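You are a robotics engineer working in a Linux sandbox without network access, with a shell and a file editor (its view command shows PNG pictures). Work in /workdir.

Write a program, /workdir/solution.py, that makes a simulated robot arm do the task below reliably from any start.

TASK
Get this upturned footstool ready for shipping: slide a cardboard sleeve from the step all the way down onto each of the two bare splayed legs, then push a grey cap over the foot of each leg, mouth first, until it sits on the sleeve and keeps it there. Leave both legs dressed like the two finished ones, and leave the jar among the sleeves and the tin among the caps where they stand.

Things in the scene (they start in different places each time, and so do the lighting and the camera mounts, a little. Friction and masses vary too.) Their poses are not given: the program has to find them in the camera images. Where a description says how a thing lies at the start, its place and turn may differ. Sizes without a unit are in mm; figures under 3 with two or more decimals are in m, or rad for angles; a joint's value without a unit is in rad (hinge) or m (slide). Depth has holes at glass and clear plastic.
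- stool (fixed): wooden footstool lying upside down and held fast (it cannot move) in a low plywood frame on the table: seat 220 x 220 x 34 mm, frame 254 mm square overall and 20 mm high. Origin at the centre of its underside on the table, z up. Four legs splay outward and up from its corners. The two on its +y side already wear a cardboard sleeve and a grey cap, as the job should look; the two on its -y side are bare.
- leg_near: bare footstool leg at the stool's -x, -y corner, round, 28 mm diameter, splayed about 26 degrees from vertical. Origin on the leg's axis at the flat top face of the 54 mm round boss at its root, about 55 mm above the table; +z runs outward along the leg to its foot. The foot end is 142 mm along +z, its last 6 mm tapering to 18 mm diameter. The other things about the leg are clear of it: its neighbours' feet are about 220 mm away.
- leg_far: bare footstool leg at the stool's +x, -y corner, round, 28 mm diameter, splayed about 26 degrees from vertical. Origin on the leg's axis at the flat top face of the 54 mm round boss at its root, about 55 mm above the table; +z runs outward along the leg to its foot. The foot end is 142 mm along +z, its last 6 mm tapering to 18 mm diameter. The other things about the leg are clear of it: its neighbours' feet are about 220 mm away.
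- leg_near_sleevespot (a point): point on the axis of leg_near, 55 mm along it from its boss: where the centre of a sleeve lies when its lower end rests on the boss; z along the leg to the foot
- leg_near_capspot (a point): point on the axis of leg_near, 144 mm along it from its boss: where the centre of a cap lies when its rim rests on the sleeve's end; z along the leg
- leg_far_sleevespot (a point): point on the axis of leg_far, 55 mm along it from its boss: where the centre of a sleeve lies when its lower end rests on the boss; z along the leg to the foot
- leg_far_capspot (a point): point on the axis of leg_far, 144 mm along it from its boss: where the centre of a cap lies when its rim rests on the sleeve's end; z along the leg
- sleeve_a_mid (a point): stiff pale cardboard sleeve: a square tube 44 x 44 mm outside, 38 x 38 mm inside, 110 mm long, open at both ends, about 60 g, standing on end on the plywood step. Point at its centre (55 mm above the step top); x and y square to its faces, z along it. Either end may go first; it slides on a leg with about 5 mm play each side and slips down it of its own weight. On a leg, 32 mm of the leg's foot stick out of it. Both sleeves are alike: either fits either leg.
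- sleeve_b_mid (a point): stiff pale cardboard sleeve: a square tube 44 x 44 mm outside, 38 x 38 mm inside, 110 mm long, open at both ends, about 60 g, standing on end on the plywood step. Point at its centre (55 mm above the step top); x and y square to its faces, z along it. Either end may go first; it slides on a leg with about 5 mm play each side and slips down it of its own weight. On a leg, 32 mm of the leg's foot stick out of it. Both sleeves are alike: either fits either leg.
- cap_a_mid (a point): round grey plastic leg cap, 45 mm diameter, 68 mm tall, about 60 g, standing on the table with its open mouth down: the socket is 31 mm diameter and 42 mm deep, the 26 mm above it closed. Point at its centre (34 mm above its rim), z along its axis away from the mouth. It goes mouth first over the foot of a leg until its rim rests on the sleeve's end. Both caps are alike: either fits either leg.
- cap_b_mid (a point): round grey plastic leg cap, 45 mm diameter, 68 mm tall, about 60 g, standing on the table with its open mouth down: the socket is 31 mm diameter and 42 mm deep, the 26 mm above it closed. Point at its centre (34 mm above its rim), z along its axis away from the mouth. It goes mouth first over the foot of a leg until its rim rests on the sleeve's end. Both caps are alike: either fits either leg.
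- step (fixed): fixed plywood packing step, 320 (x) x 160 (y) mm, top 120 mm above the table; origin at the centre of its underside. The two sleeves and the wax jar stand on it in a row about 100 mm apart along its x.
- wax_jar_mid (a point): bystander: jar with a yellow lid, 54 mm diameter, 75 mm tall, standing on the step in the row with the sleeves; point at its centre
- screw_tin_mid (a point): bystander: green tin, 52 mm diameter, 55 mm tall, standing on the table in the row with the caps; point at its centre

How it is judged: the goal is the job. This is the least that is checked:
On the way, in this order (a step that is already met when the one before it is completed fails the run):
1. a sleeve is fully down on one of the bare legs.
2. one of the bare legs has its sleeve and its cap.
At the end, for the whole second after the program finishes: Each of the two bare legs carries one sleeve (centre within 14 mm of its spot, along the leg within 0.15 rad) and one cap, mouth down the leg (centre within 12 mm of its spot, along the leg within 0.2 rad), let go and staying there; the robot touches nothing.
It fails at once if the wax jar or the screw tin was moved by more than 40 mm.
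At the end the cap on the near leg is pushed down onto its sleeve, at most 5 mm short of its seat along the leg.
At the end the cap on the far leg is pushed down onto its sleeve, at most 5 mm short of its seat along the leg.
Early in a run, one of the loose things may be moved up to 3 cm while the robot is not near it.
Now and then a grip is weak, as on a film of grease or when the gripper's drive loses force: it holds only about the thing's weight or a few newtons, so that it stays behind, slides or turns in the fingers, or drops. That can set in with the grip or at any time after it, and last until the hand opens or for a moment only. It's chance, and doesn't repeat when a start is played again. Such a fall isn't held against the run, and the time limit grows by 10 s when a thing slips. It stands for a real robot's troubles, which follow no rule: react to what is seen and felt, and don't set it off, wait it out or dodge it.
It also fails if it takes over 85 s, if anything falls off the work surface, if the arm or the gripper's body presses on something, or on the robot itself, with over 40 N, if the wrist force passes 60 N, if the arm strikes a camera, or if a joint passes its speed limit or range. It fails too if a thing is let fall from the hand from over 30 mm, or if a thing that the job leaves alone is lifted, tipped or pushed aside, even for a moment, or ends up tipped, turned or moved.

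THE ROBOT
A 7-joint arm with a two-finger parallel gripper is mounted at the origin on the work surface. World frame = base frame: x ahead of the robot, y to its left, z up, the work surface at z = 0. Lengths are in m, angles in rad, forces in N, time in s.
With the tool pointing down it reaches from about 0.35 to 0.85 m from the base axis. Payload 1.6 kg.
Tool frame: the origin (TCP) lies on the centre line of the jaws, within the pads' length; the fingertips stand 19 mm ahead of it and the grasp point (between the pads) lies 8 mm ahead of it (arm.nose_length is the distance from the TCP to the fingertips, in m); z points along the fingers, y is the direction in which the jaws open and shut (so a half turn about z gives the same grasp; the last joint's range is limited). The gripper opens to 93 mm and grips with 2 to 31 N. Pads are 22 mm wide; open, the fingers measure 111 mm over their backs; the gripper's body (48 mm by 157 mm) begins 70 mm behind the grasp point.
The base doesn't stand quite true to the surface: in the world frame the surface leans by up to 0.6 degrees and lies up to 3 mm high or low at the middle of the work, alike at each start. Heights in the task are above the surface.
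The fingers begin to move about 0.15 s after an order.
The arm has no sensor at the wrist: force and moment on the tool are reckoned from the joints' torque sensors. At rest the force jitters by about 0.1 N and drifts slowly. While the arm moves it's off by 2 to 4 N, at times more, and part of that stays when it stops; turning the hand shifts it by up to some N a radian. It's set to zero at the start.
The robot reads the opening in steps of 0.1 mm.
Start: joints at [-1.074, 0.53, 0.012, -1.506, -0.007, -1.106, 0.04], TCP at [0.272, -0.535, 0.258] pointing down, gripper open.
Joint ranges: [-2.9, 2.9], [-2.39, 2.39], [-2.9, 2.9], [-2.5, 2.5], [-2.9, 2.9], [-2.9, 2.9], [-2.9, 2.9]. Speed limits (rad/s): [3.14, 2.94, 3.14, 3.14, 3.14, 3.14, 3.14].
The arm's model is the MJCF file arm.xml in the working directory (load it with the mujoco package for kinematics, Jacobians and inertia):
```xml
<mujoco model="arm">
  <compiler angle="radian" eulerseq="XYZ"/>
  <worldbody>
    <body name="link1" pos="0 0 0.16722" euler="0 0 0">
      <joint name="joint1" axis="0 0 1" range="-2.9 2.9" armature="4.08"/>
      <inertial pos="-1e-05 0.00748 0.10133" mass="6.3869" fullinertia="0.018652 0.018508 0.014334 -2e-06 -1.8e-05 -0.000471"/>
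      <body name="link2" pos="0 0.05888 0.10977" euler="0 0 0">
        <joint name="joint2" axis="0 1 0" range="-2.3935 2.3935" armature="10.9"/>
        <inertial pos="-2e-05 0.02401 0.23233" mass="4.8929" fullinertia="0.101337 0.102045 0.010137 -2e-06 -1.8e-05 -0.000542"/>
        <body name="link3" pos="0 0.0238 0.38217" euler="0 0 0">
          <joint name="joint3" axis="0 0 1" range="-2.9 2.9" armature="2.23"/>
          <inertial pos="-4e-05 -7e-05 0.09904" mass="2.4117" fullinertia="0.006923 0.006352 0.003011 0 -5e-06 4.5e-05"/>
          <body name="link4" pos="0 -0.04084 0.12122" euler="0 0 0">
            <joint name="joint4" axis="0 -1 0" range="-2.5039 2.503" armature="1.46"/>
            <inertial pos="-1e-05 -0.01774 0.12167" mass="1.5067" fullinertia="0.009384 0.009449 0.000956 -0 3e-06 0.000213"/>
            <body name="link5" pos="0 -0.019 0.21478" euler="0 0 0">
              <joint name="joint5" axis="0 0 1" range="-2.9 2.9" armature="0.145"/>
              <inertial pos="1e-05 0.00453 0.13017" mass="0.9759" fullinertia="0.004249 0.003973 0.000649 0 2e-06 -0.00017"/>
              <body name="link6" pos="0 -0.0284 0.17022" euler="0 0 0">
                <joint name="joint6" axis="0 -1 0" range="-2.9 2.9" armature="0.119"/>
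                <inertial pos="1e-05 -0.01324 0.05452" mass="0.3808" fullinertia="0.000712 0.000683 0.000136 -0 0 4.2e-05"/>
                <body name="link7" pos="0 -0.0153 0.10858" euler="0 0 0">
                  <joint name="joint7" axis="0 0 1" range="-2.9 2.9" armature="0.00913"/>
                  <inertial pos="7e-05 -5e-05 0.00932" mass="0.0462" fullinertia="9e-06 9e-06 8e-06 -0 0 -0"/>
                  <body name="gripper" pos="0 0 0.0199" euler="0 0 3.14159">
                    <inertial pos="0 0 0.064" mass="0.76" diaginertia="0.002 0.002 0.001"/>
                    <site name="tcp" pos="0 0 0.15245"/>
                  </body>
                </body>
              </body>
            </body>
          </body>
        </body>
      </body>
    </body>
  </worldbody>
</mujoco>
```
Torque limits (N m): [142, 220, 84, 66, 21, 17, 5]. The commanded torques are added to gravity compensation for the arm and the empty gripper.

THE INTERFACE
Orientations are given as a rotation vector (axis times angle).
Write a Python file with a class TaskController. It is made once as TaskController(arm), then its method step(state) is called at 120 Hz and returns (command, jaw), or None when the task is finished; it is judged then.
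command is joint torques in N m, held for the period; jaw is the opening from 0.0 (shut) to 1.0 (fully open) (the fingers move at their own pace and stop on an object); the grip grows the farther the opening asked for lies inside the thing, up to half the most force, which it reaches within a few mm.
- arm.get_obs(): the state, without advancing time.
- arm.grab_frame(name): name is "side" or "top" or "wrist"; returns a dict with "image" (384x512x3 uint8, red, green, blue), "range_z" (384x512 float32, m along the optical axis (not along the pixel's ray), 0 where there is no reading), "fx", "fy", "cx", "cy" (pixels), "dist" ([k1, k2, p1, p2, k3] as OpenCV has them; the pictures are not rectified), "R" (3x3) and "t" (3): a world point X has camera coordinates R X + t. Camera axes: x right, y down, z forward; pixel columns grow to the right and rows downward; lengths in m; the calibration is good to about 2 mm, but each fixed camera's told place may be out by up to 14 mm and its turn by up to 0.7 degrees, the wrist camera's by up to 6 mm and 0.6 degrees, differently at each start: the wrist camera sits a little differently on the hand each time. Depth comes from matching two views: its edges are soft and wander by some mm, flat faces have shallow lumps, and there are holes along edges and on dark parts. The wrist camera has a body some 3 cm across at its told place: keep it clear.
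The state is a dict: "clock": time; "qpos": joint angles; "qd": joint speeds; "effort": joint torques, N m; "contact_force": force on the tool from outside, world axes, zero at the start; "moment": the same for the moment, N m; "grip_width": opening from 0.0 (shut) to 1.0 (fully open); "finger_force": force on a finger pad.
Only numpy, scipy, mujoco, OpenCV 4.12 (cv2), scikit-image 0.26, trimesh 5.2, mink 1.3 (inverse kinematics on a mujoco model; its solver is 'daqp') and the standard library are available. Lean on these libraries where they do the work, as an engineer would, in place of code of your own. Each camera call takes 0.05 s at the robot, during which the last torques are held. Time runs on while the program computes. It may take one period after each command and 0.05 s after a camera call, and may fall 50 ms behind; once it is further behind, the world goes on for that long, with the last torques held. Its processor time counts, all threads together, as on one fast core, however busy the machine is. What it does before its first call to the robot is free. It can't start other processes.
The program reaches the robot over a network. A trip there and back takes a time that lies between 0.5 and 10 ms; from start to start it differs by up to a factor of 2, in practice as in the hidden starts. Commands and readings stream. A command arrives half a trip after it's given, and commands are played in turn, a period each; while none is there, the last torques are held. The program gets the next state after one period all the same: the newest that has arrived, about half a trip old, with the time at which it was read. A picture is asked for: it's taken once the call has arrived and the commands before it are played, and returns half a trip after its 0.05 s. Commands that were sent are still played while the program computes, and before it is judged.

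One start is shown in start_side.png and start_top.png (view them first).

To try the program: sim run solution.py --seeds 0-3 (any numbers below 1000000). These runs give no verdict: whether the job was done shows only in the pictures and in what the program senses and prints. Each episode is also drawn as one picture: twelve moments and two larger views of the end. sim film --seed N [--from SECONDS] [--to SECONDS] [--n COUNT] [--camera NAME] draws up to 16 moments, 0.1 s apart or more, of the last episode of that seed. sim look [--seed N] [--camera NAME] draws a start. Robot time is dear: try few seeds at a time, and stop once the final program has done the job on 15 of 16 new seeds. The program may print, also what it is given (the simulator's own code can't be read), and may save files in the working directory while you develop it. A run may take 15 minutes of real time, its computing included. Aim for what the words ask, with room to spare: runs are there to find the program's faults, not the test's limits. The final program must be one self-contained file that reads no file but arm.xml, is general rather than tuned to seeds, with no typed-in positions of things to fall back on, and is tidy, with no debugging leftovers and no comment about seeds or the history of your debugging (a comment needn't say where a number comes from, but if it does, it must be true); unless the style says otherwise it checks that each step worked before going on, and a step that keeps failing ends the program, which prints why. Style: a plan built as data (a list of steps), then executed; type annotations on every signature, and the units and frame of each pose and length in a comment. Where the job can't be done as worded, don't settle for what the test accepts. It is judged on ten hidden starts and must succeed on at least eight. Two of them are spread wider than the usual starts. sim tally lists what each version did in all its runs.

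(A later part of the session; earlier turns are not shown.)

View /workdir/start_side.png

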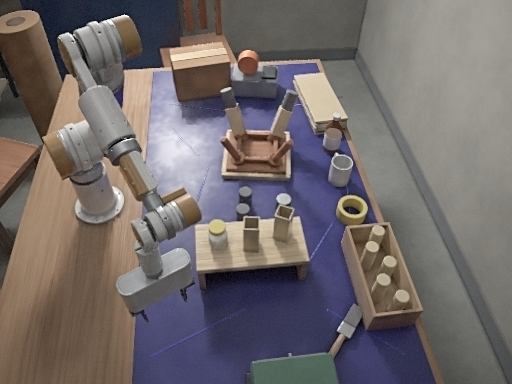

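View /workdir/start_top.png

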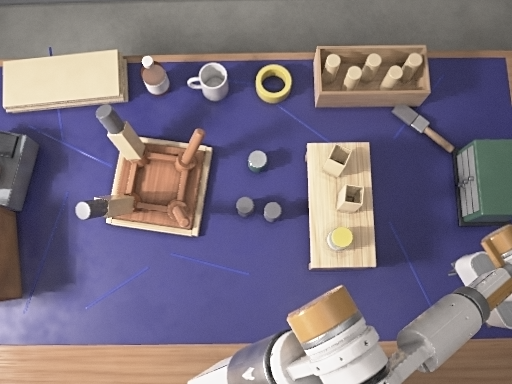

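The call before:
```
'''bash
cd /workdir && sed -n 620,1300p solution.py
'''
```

```text

    def loose_mask(self, view: View, spot: Array, tool: Pose) -> Array:
        """Pixels of loose things around a spot, in a wrist picture taken at a tool pose."""
        mask = (np.linalg.norm(view.points - spot, axis=-1) < 0.16) & ~view.hand_mask(tool)
        mask[mask] = ~self.fixed(view.points[mask], 0.005)
        return mask

    def absorb(self, view: View, spot: Array, tool: Pose) -> None:
        """Renew the obstacles from a wrist picture of a spot, taken at a tool pose."""
        gap, _ = view.probe(self.obstacles)
        stale = (gap > -0.015) | (np.linalg.norm((self.obstacles - spot)[:, :2], axis=1) < 0.06)
        usable = ndimage.binary_erosion(view.valid & ~view.hand_mask(tool))
        points = view.points[::2, ::2][usable[::2, ::2]]
        points = points[(points[:, 2] < CEILING) & (height_above(self.table, points) > 0.006)]
        self.obstacles = np.vstack([self.obstacles[~stale], points])

    def recognise(self, part: Part, view: View, mask: Array, spot: Array) -> Pose | None:
        """Find a part near a spot: standing as at first if possible, else however it has fallen."""
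        cloud = view.points[mask]
        relief = HeightMap.of(cloud, spot, 0.1, 0.003)
        offsets = np.linspace(-0.049, 0.049, 15)
        places = spot + lattice(offsets, offsets, [0.0])

        def under_top(turns: list[Pose], reach: float, depth: float) -> Array:
            """Poses centred a depth (m) under the highest point within a reach (m) of a place."""
            places[:, 2] = relief.grown(reach)[relief.index(places)] - depth
            return pose_grid(turns, places[height_above(self.table, places) > depth - 0.007])

        def plausible(pose: Pose) -> bool:
            """At this pose it is neither sunk into the table nor a piece of some larger thing."""
            within, around = part.covers(pose, cloud, 0.004), part.covers(pose, cloud, 0.014)
            lowest = height_above(self.table, to_parent(pose, part.points)).min()
            return lowest > -0.005 and around.sum() < 1.2 * within.sum()

        upright = [make_pose(angles=[roll]) for roll in part.rolls(6)]
        standing = under_top(upright, 0.024, part.length / 2)
        yaws = np.radians(np.arange(0, 360, 20))
        fallen = np.concatenate([
            under_top([make_pose(axes="ZY", angles=(yaw, pitch)) for yaw in yaws],
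                      0.006, part.width / 2 / np.sin(pitch))
            for pitch in np.radians([40, 65, 90] if part.square else [40, 65, 90, 115])])
        pose = best_match(part, standing, view, mask, STANDING, 2, plausible)
        return best_match(part, fallen, view, mask, FREE, 8, plausible) if pose is None else pose

    def clearances(self, part: Part, pose: Pose, hands: Array) -> Array:
        """Room (m) left by each of N sets of hand points that come straight down to a part."""
        others = self.obstacles[~part.covers(pose, self.obstacles, 0.007)]
        relief = HeightMap.of(others, pose[:3, 3], 0.26, 0.002)
        index, above_table = relief.index(hands), height_above(self.table, hands).min(axis=1)
        room = np.zeros(len(hands))
        for margin in (0.002, 0.004, 0.006, 0.010, 0.014):
            below = relief.grown(margin)[index]
            room[((hands[..., 2] - margin > below) | (below == 0)).all(axis=1)] = margin
        return room * (above_table > 0.003)

    def room_at_leg(self, name: str, hand: Array) -> float:
        """Room (m) between hand points at one leg and the other legs, dressed, or the rails."""
        room = height_above(self.table, hand).min() - STOOL_RAIL_HEIGHT
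        for other in self.legs.keys() - {name}:
            local = to_local(self.legs[other], hand)
            local[:, 2] = (local[:, 2] - CAP_OVERHANG).clip(0)
            room = min(room, np.linalg.norm(local, axis=1).min() - SLEEVE.width / np.sqrt(2))
        return room


# ------------------------------------------------------------------------------------- robot

@dataclass(frozen=True)
class Pace:
    """Limits on how fast a move is made."""

    speed: float  # m/s, peak, of the TCP
    acceleration: float  # m/s^2, peak
    turn_rate: float  # rad/s, peak, of any joint


BRISK = Pace(0.65, 2.5, 2.2)
LADEN = Pace(0.45, 1.3, 1.6)
CAREFUL = Pace(0.14, 0.7, 0.8)
CREEP = Pace(0.03, 0.3, 0.4)


class Robot:
    """Kinematics, joint servo, straight moves and the gripper."""

    BANDWIDTH = 25.0  # rad/s
    DRY_FRICTION = np.array([2.0, 2.3, 1.0, 1.0, 0.22, 0.22, 0.058])  # N m
    VISCOUS_FRICTION = np.array([1.4, 0.75, 0.6, 0.6, 0.09, 0.09, 0.145])  # N m s/rad
    TRIM_LIMIT = np.array([3.0, 4.5, 1.5, 2.5, 0.4, 0.5, 0.1])  # N m, on the integral term
    CRASH_FORCE = 28.0  # N of change in the tool force that stops any move

    def __init__(self, arm: Any) -> None:
        self.model = mujoco.MjModel.from_xml_path("arm.xml")
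        self.model.opt.gravity[:] = 0  # the robot compensates gravity itself
        self.model.jnt_range[:] += [0.08, -0.08]  # rad kept from the stops
        self.model.jnt_range[3, 1] = -0.25  # elbow bent
        self.model.jnt_range[5] = -2.15, -0.12  # wrist bent, the camera clear of the forearm
        self.data = mujoco.MjData(self.model)
        self.solver = mink.Configuration(self.model)
        self.reach = mink.FrameTask("tcp", "site", 1.0, 0.3, lm_damping=0.1)
        self.posture = mink.PostureTask(self.model, cost=[0, 0, 0.1, 0, 0, 0, 0])
        self.posture.set_target(np.zeros(7))
        self.limits = [mink.ConfigurationLimit(self.model)]
        self.arm = arm
        self.state: dict[str, Any] = arm.get_obs()
        self.target = np.array(self.state["qpos"])  # rad, the joint angles that the servo holds
        self.home = self.target.copy()  # rad, where the top camera's view is clear
        self.trim = np.zeros(7)  # N m
        self.jaw = JAW_TRAVEL  # m, opening asked for

    @property
    def opening(self) -> float:
        """Distance (m) between the pads."""
        return self.state["grip_width"] * JAW_TRAVEL

    @property
    def tool(self) -> Pose:
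        """Where the tool is (world)."""
        return self.forward(self.state["qpos"])

    def forward(self, joints: Array) -> Pose:
        """The tool's pose (world) at the given joint angles (rad)."""
        self.solver.update(joints)
        return self.solver.get_transform_frame_to_world("tcp", "site").as_matrix()

    def inverse(self, tool: Pose, seed: Array | None = None) -> Array | None:
        """Joint angles (rad) near `seed` for a tool pose (world); None if it is out of reach."""
        if seed is None:
            bearing = np.arctan2(tool[1, 3], tool[0, 3])
            seed = np.r_[bearing, self.home[1:6], bearing - split_turn(tool)[0]]
        self.solver.update(seed.clip(*self.model.jnt_range.T))
        self.reach.set_target(mink.SE3.from_matrix(tool))
        for _ in range(30):
            change = mink.solve_ik(self.solver, [self.reach, self.posture], 1.0, "daqp",
                                   damping=1e-6, limits=self.limits)
            self.solver.integrate_inplace(change, 1.0)
            if abs(change).max() < 1e-4:
                break
        reached = abs(self.reach.compute_error(self.solver)).max() < 5e-4
        return self.solver.q.copy() if reached else None

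    def strain(self, tools: Sequence[Pose]) -> float:
        """How far (rad) tool poses (world) take any joint into the last 0.35 rad of its range.

        Infinite if one of them is out of reach, or nearly so.
        """
        worst = 0.0
        for tool in tools:
            joints = self.inverse(tool)
            spare = 0.0 if joints is None else abs(self.model.jnt_range.T - joints).min()
            if spare < 0.05:
                return np.inf
            worst = max(worst, 0.35 - spare)
        return worst

    def servo(self, speed: Array, acceleration: Array) -> Command:
        """Computed torque toward the target as it moves (rad/s, rad/s^2), friction included."""
        error = self.target - self.state["qpos"]
        self.data.qpos[:], self.data.qvel[:] = self.state["qpos"], speed
        mujoco.mj_forward(self.model, self.data)
        spring, rest = np.zeros(7), np.zeros(7)
        mujoco.mj_mulM(self.model, self.data, spring, self.BANDWIDTH ** 2 * error)
        mujoco.mj_mulM(self.model, self.data, rest,
                       acceleration + 1.7 * self.BANDWIDTH * (speed - self.state["qd"]))
        self.trim = (self.trim + 4.0 * PERIOD * spring).clip(-self.TRIM_LIMIT, self.TRIM_LIMIT)
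        friction = self.DRY_FRICTION * np.tanh(speed / 0.01) + self.VISCOUS_FRICTION * speed
        return spring + rest + self.data.qfrc_bias + friction + self.trim, self.jaw / JAW_TRAVEL

    def wait(self, seconds: float) -> Motion:
        """Hold the target for a time (s)."""
        for _ in range(round(seconds / PERIOD)):
            yield self.servo(np.zeros(7), np.zeros(7))

    def rest(self) -> Motion:
        """Settle, then leave a steady torque on, to stand still while no command comes."""
        yield from self.wait(0.1)
        yield 0.5 * self.trim, self.jaw / JAW_TRAVEL

    def set_jaw(self, opening: float) -> Motion:
        """Ask for an opening (m) and wait until the fingers have stopped."""
        self.jaw = opening
        yield from self.wait(0.25)
        for _ in range(20):
            before = self.opening
            yield from self.wait(0.06)
            if abs(self.opening - before) < 4e-4:
                return

    def path(self, poses: Sequence[Pose], pace: Pace) -> Array:
        """Joint angles (rad), a row per period, for straight moves through tool poses (world).

        Each move overlaps the one before it, which rounds the corners.
        """
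        joints, moves = self.target, []
        start, clock, previous = self.forward(joints), 0.0, 0.0
        for end in poses:
            distance = np.linalg.norm(end[:3, 3] - start[:3, 3])
            if abs(end - start).max() < 2e-4:
                continue
            shares = np.linspace(0, 1, 4 + int(distance / 0.05))
            knots = [joints]
            for share in shares[1:]:
                joints = self.inverse(between(start, end, share), joints)
                if joints is None:
                    raise Failed(f"cannot reach {np.round(end[:3, 3], 3)}")
                knots.append(joints)
            spline = CubicSpline(shares, knots - knots[0])
            swing = abs(spline(shares, 1)).max()  # rad per unit share
            # A minimum-jerk move of unit length and time peaks at speed 1.875, acceleration 5.8.
            duration = max(1.875 * distance / pace.speed, 1.875 * swing / pace.turn_rate,
                           np.sqrt(5.8 * distance / pace.acceleration),
                           np.sqrt(2 * swing / pace.turn_rate), 0.15)
            clock -= 0.35 * min(previous, duration)
            moves.append((clock, duration, spline))
            start, clock, previous = end, clock + duration, duration
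        times = np.arange(-1, clock / PERIOD + 2) * PERIOD
        path = np.tile(self.target, (len(times), 1))
        for begin, duration, spline in moves:
            u = ((times - begin) / duration).clip(0, 1)
            path += spline(u ** 3 * (10 - 15 * u + 6 * u ** 2))
        return path

    def move(self, poses: Sequence[Pose], pace: Pace, press: float | None = None,
             min_opening: float = -np.inf) -> Motion:
        """Go through tool poses (world); returns whether the move was cut short.

        It is cut short when pushed back by `press` (N) or when the fingers close to `min_opening`
        (m). Without `press` no contact is expected, and a hard one fails the step.
        """
        path = self.path(poses, pace)
        speeds = np.gradient(path, PERIOD, axis=0)
        accelerations = np.gradient(speeds, PERIOD, axis=0)
        heading = poses[-1][:3, 3] - self.tool[:3, 3]
        heading /= np.linalg.norm(heading) + 1e-9
        unloaded, force = np.array(self.state["contact_force"]), np.zeros(3)  # N, world
        for joints, speed, acceleration in zip(path, speeds, accelerations):
            self.target = joints
            yield self.servo(speed, acceleration)
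            force += 0.4 * (self.state["contact_force"] - unloaded - force)
            touched = press is not None and -force @ heading > press
            if touched or self.opening < min_opening or np.linalg.norm(force) > self.CRASH_FORCE:
                self.target, self.trim = np.array(self.state["qpos"]), np.zeros(7)
                yield from self.wait(0.1)
                if press is None:
                    raise Failed("the hand ran into something")
                return True
        return False


# -------------------------------------------------------------------------------------- task

@dataclass(frozen=True)
class Grasp:
    """A way to take a part and to put it on."""

    tool: Pose  # world
    hold: Pose  # the part in the tool frame
    roll: float  # rad about the leg with which the part will go on

    @property
    def part(self) -> Pose:
        """Where the part is (world) when it is taken."""
        return self.tool @ self.hold


@dataclass(frozen=True)
class Step:
    """One step of the plan, and the steps (by name) to resume from when it goes wrong."""

    name: str
    action: Callable[[], Motion]
    after_failure: str
    after_drop: str


def hand_points(camera: Array) -> Array:
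    """Points over the hand opened to JAW_NARROW, its camera at `camera` (both tool frame, m)."""
    half = JAW_NARROW / 2
    boxes = [((-0.024, -0.079, -0.135), (0.024, 0.079, PALM), 0.010),  # low corner, high, spacing
             ((-0.05, -0.05, -0.33), (0.05, 0.05, -0.135), 0.025),
             (camera - 0.022, camera + 0.022, 0.011)]
    for side in (-1, 1):
        boxes += [((-0.011, side * half, -0.05), (0.011, side * (half + 0.009), FINGERTIP), 0.006),
                  ((-0.019, side * half, PALM), (0.019, side * (half + 0.03), -0.05), 0.010)]
    points = []
    for low, high, spacing in boxes:
        edges = [np.linspace(a, b, 2 + int(abs(b - a) / spacing)) for a, b in zip(low, high)]
        box = lattice(*edges)
        points.append(box[(np.isclose(box, low) | np.isclose(box, high)).any(axis=1)])
    return np.vstack(points)


def possible_holds(part: Part) -> list[tuple[float, Pose]]:
    """Ways to hold a part near its trailing end: a cost and its pose in the tool frame.

    A slight tilt toward the camera is best: the camera sees the part's side, and the hand stays
    nearly upright at the leg. Large tilts serve for a part that lies on its side.
    """
    overhang = max(0.0, part.stroke - part.length)  # m of foot that comes out of the trailing end
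    tilts = np.radians([0, 10, 20, 35, 50, 62, 75, 88])
    depths = {0.022: 0.0, 0.013: 0.4, part.length / 2: 0.4}  # m from that end to the grasp: cost
    holds = []
    for tilt, depth in itertools.product(tilts, depths):
        behind = (depth + overhang) * np.cos(tilt) + part.width / 2 * np.sin(tilt)
< truncated lines 305-403 >
...ld from self.travel(shifted(robot.forward(robot.home), 0.05 * UP), BRISK)
            scene.list_spots((yield from self.picture("top")))
            self.lost, self.view_yaw = False, -self.view_yaw
        while scene.spots[part]:
            spot = scene.spots[part].pop(0)
            pose = yield from self.inspect(part, spot, self.view_yaw, 0.2)
            if pose is not None and not part.square and pose[2, 2] < 0.9:
                pose = yield from self.inspect_ends(part, pose)
            if pose is not None:
                self.grasp = self.choose_grasp(part, pose, leg)
                scene.spots[part].insert(0, pose[:3, 3])
                return
        raise Failed(f"no {part.name} is to be seen")

    def pick(self, part: Part) -> Motion:
        """Take the part, raise it a little and make sure that it has come along."""
        robot, grasp = self.robot, self.grasp
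        robot.jaw = JAW_NARROW
        yield from self.travel(above(grasp.tool, 0.075), BRISK)
        view = yield from self.picture("wrist")
        pose = grasp.part
        mask = self.scene.loose_mask(view, pose[:3, 3], robot.tool)
        seen = best_match(part, pose[None], view, mask, STANDING if pose[2, 2] > 0.99 else FREE, 1)
        if seen is None:
            raise Failed(f"the {part.name} is not where it was seen")
        tool = shifted(grasp.tool, seen[:3, 3] - pose[:3, 3])
        self.grasp, self.hold = Grasp(tool, grasp.hold, grasp.roll), grasp.hold
        try:
            if (yield from robot.move([above(tool, 0.04), tool], CAREFUL, press=8.0)):
                raise Failed("the hand touched something on the way down")
            yield from robot.set_jaw(0.0)
            if abs(robot.opening - part.width) > 0.004:
                raise Failed(f"the fingers closed to {robot.opening * 1e3:.0f} mm")
            yield from robot.move([above(tool, 0.018)], CAREFUL)
            slide, turn = yield from self.measure_hold(part)
            grip = robot.state["finger_force"]
            if slide > 0.004 or turn > 0.15 or grip < FIRM_GRIP:
                yield from robot.move([tool], CAREFUL, press=6.0)
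                raise Failed(f"it slid {slide * 1e3:.0f} mm and turned {turn:.2f} rad "
                             f"in a grip of {grip:.0f} N")
        except Failed as failure:
            yield from robot.set_jaw(JAW_NARROW)
            yield from robot.move([above(tool, 0.05)], LADEN)
            raise Failed(str(failure)) from None

    def carry(self, part: Part, leg: str) -> Motion:
        """Bring the part over the foot, allowing for how it now sits in the fingers."""
        def over_foot() -> Pose:
            return shifted(self.tool_on_leg(part, leg, part.stroke + STANDOFF), 0.03 * UP)

        try:
            yield from self.travel(over_foot(), LADEN, part)
            for _ in range(3):
                slide, turn = yield from self.measure_hold(part)
                if slide < 0.003 and turn < 0.05:
                    return
                self.say(f"the {part.name} slid {slide * 1e3:.0f} mm and turned {turn:.2f} rad")
                if axis_angle(self.grasp.hold, self.hold) > MAX_TURN:
                    break
                yield from self.robot.move([over_foot()], CAREFUL)
            raise Failed("it keeps moving in the fingers")
        except Dropped:
            raise
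        except Failed:
            yield from self.put_back(part)
            raise

    def slide_on(self, part: Part, leg: str) -> Motion:
        """Put the part over the foot, see that the leg is inside it, and press it home."""
        robot = self.robot
        before = self.tool_on_leg(part, leg, part.stroke + STANDOFF)
        over = self.tool_on_leg(part, leg, part.stroke - 0.016)
        try:
            yield from robot.move([before, over], CAREFUL, part.push + 3, part.min_opening)
            yield from self.measure_hold(part)
            if not self.threaded(part, leg, robot.tool @ self.hold):
                raise Failed("it did not go over the foot")
        except Dropped:
            raise
        except Failed:
            yield from robot.move([shifted(before, 0.01 * self.scene.legs[leg][:3, 2])], CAREFUL)
            raise
        yield from self.press_home(part, leg)

    def check(self, part: Part, leg: str) -> Motion:
        """Let go, draw back and see that the part is down on its seat; press it again if not."""
        robot, frame = self.robot, self.scene.legs[leg]
        yield from robot.set_jaw(JAW_RELEASE)
        self.hold = self.grasp.hold
        home = self.tool_on_leg(part, leg, 0.0)
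        distance = max(DRAW_BACK, np.linalg.norm(robot.tool[:3, 3] - home[:3, 3]))
        yield from robot.move([backed_off(home, distance)], LADEN)
        view = yield from self.picture("wrist")
        self.scene.absorb(view, frame[:3, 3], robot.tool)
        turns = [part.seated(roll) for roll in part.rolls(6)]
        sideways = [-0.005, 0.0, 0.005] if part.square else [0.0]
        places = lattice(sideways, sideways, np.arange(0, part.stroke, 0.004))
        mask = (leg_distance(frame, view.points) > 0.003) & ~view.hand_mask(robot.tool)
        pose = best_match(part, frame @ pose_grid(turns, places), view, mask, FREE, 2,
                          partial(self.threaded, part, leg))
        if pose is None:
            raise Dropped("it is not on the leg")
        short = self.shortfall(part, leg, pose)
        if short > part.slack:
            yield from robot.move([self.tool_on_leg(part, leg, short)], CAREFUL, press=8.0)
            yield from robot.set_jaw(0.0)
            yield from self.press_home(part, leg)
            raise Failed(f"it was {short * 1e3:.0f} mm short of its seat")
        self.say(f"the {part.name} is on the {leg} leg, {short * 1e3:.1f} mm from its seat and "
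                 f"{axis_angle(frame, pose):.2f} rad off the leg's axis")
        self.scene.put_on(part, leg, self.grasp.part[:3, 3])
        self.lost = False

    # ------------------------------------------------------------------- what the steps share

    def picture(self, camera: str) -> Motion:
        """Stand still and return a View from the named camera."""
        yield from self.robot.rest()
        frame = self.robot.arm.grab_frame(camera)
        if camera == "wrist":
            return View(frame, self.correction, edge=0.03)
        return View(frame, np.eye(4), edge=0.1)

    def viewpoint(self, target: Array, yaw: float, lean: float) -> Pose:
        """Tool pose (world) over the ceiling that aims the camera at a target (world, m).

        Yaw and lean (rad) are as for upright_tool.
        """
        tool = upright_tool(yaw, lean)
        camera = tool @ self.mount
        distance = max(0.25, (CEILING + FINGERTIP + camera[2, 3] - target[2]) / -camera[2, 2])
        return shifted(tool, target - distance * camera[:3, 2] - camera[:3, 3])

    def travel(self, goal: Pose, pace: Pace, load: Part | None = None) -> Motion:
        """Go up, across and down to a tool pose (world), the hand and its load over the ceiling."""
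        outline = np.vstack([self.hand, to_parent(self.hold, load.points)]) if load else self.hand
        start = self.robot.forward(self.robot.target)
        high = [shifted(pose, max(0.0, CEILING - to_parent(pose, outline)[:, 2].min()) * UP)
                for pose in (start, goal)]
        yield from self.robot.move([*high, goal], pace)

    def inspect(self, part: Part, spot: Array, yaw: float, lean: float) -> Motion:
        """Look at a spot (world, m) as for viewpoint; returns the part's pose (world) or None."""
        turns = np.radians([0, 45, -45, 90, -90])
        options = (self.viewpoint(spot, yaw + turn, lean) for turn in turns)
        tool = next((tool for tool in options if self.robot.inverse(tool) is not None), None)
        if tool is None:
            return None
        yield from self.travel(tool, BRISK)
        view = yield from self.picture("wrist")
        self.scene.absorb(view, spot, self.robot.tool)
        mask = self.scene.loose_mask(view, spot, self.robot.tool)
        return self.scene.recognise(part, view, mask, spot)

    def inspect_ends(self, part: Part, pose: Pose) -> Motion:
        """Look along a lying part (world pose) so that one end shows which way round it is."""
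        axis = pose[:2, 2] * np.sign(pose[:2, 2] @ pose[:2, 3])
        return (yield from self.inspect(part, pose[:3, 3], np.arctan2(axis[1], axis[0]), 0.4))

    def choose_grasp(self, part: Part, pose: Pose, leg: str) -> Grasp:
        """The best grasp of a part (world pose), for taking it and for putting it on the leg."""
        ends = [pose, pose @ make_pose(axes="x", angles=[np.pi])] if part.square else [pose]
        sides = [end @ make_pose(angles=[roll]) for end in ends
                 for roll in np.radians(np.arange(0, 360, 90 if part.square else 15))]
        options: list[tuple[float, Grasp]] = []
        for hold_cost, hold in possible_holds(part):
            tools = [tool for tool in sides @ np.linalg.inv(hold) if -tool[2, 2] > np.cos(MAX_LEAN)]
            if not tools:
                continue
            roll_cost, roll = self.choose_roll(part, hold, leg)
            if roll_cost == np.inf:
                continue
            for tool in tools:
                yaw, tilt = split_turn(tool)
                hand_cost = 3 * max(0.0, np.linalg.norm(tilt) - 0.45) + 0.1 * abs(yaw - np.pi / 2)
                options.append((hold_cost + roll_cost + hand_cost, Grasp(tool, hold, roll)))
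        if not options:
            raise Failed(f"no grasp of the {part.name} as it lies can put it on the leg")
        hands = np.array([to_parent(grasp.tool, self.hand) for _, grasp in options])
        room = self.scene.clearances(part, pose, hands)
        costs = np.array([cost for cost, _ in options]) + 0.012 / (room + 1e-6)
        lift = (CEILING + part.length / 2 - pose[2, 3]) * UP
        best, best_cost = None, np.inf
        for k in np.argsort(costs)[:20]:
            if room[k] > 0 and costs[k] < best_cost:
                grasp = options[k][1]
                cost = costs[k] + 2 * self.robot.strain([grasp.tool, shifted(grasp.tool, lift)])
                if cost < best_cost:
                    best, best_cost = grasp, cost
        if best is None:
            raise Failed(f"there is no room to take the {part.name}")
        return best

    def choose_roll(self, part: Part, hold: Pose, leg: str) -> tuple[float, float]:
        """Cost and roll (rad about the leg) of the best way to put on a part held so (tool frame).

        Corner up, as the finished sleeves are, is best unless it strains the arm. The cost is
        infinite if there is no way.
        """
        frame = self.scene.legs[leg]
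        toward_finished = np.sign(frame[:3, 0] @ self.scene.stool[:3, 0])
        best = (np.inf, 0.0)
        for roll in np.radians([45, -45, 25, 0]) * toward_finished:
            cost = 0.5 * (np.pi / 4 - abs(roll))
            home, entry = (frame @ part.seated(roll, short) @ np.linalg.inv(hold)
                           for short in (0.0, part.stroke + STANDOFF))
            swept = np.vstack([to_parent(backed_off(home, d), self.hand) for d in (0, DRAW_BACK)])
            if cost < best[0] and self.scene.room_at_leg(leg, swept) > 0.02:
                cost += 2 * self.robot.strain([shifted(entry, (CEILING - FOOT_HEIGHT) * UP), home])
                best = min(best, (cost, roll))
        return best

    def measure_hold(self, part: Part) -> Motion:
        """Measure the part in the fingers; returns how far it has slid (m) and turned (rad)."""
        view = yield from self.picture("wrist")
        if self.robot.opening < part.min_opening:
            raise Dropped(f"the {part.name} has left the fingers")
        tool = self.robot.tool
        local = to_local(tool, view.points)
        mask = ((abs(local[..., 1]) < part.width / 2 - 0.002) & (local[..., 2] > PALM + 0.004)
                & (np.linalg.norm(local, axis=-1) < part.length + 0.02))
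        turns = [make_pose(GRASP_POINT, "y", [turn]) @ shifted(self.hold, -GRASP_POINT)
                 for turn in np.radians(np.arange(-48, 49, 6))]
        places = lattice(np.linspace(-0.012, 0.012, 7), [0.0], np.linspace(-0.024, 0.036, 16))
        pose = best_match(part, tool @ pose_grid(turns, places), view, mask, GRIPPED, 2)
        if pose is None:
            raise Failed(f"the {part.name} cannot be made out in the fingers")
        before, self.hold = self.hold, np.linalg.inv(tool) @ pose
        slide = np.linalg.norm(to_local(before, GRASP_POINT) - to_local(self.hold, GRASP_POINT))
        return slide, axis_angle(before, self.hold)

    def tool_on_leg(self, part: Part, leg: str, short: float) -> Pose:
        """Tool pose (world) that holds the part on the leg's axis, `short` (m) of its seat."""
        return self.scene.legs[leg] @ part.seated(self.grasp.roll, short) @ np.linalg.inv(self.hold)

    def shortfall(self, part: Part, leg: str, pose: Pose) -> float:
        """How far (m) a part at a pose (world) is from its seat, along the leg."""
        return to_local(self.scene.legs[leg], pose[:3, 3])[2] + LEG_LENGTH - part.seat

    def threaded(self, part: Part, leg: str, pose: Pose) -> bool:
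        """Whether a part at a pose (world) has the leg inside it."""
        frame = self.scene.legs[leg]
        mouth = to_local(frame, to_parent(pose, -UP * part.length / 2))
        return mouth[2] < -0.008 and np.hypot(*mouth[:2]) < 0.012 and axis_angle(frame, pose) < 0.35

    def press_home(self, part: Part, leg: str) -> Motion:
        """Slide a threaded part down until its seat pushes back, or until it leaves the fingers."""
        robot = self.robot
        if self.shortfall(part, leg, robot.tool @ self.hold) > 0.008:
            yield from robot.move([self.tool_on_leg(part, leg, 0.005)], CAREFUL, part.push + 3,
                                  part.min_opening)
        yield from robot.move([self.tool_on_leg(part, leg, -0.005)], CREEP, part.push,
                              part.min_opening)

    def put_back(self, part: Part) -> Motion:
        """Set the part down where it was found, if possible turned as it was, and let go."""
        yield from self.travel(shifted(self.grasp.tool, 0.04 * UP), LADEN, part)
        try:
            yield from self.measure_hold(part)
        except Failed:
            self.lost = True
        tool = self.grasp.part @ np.linalg.inv(self.hold)
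        if axis_angle(tool, self.grasp.tool) > MAX_TURN or self.robot.inverse(tool) is None:
            was, hangs = (to_parent(self.grasp.tool @ hold, part.points)[:, 2].min()
                          for hold in (self.grasp.hold, self.hold))
            tool = shifted(self.grasp.tool, (was - hangs) * UP)
        yield from self.robot.move([shifted(tool, 0.012 * UP)], CAREFUL, press=8.0)
        yield from self.robot.move([shifted(tool, -0.002 * UP)], CREEP, press=6.0)
        yield from self.robot.set_jaw(JAW_NARROW)
```

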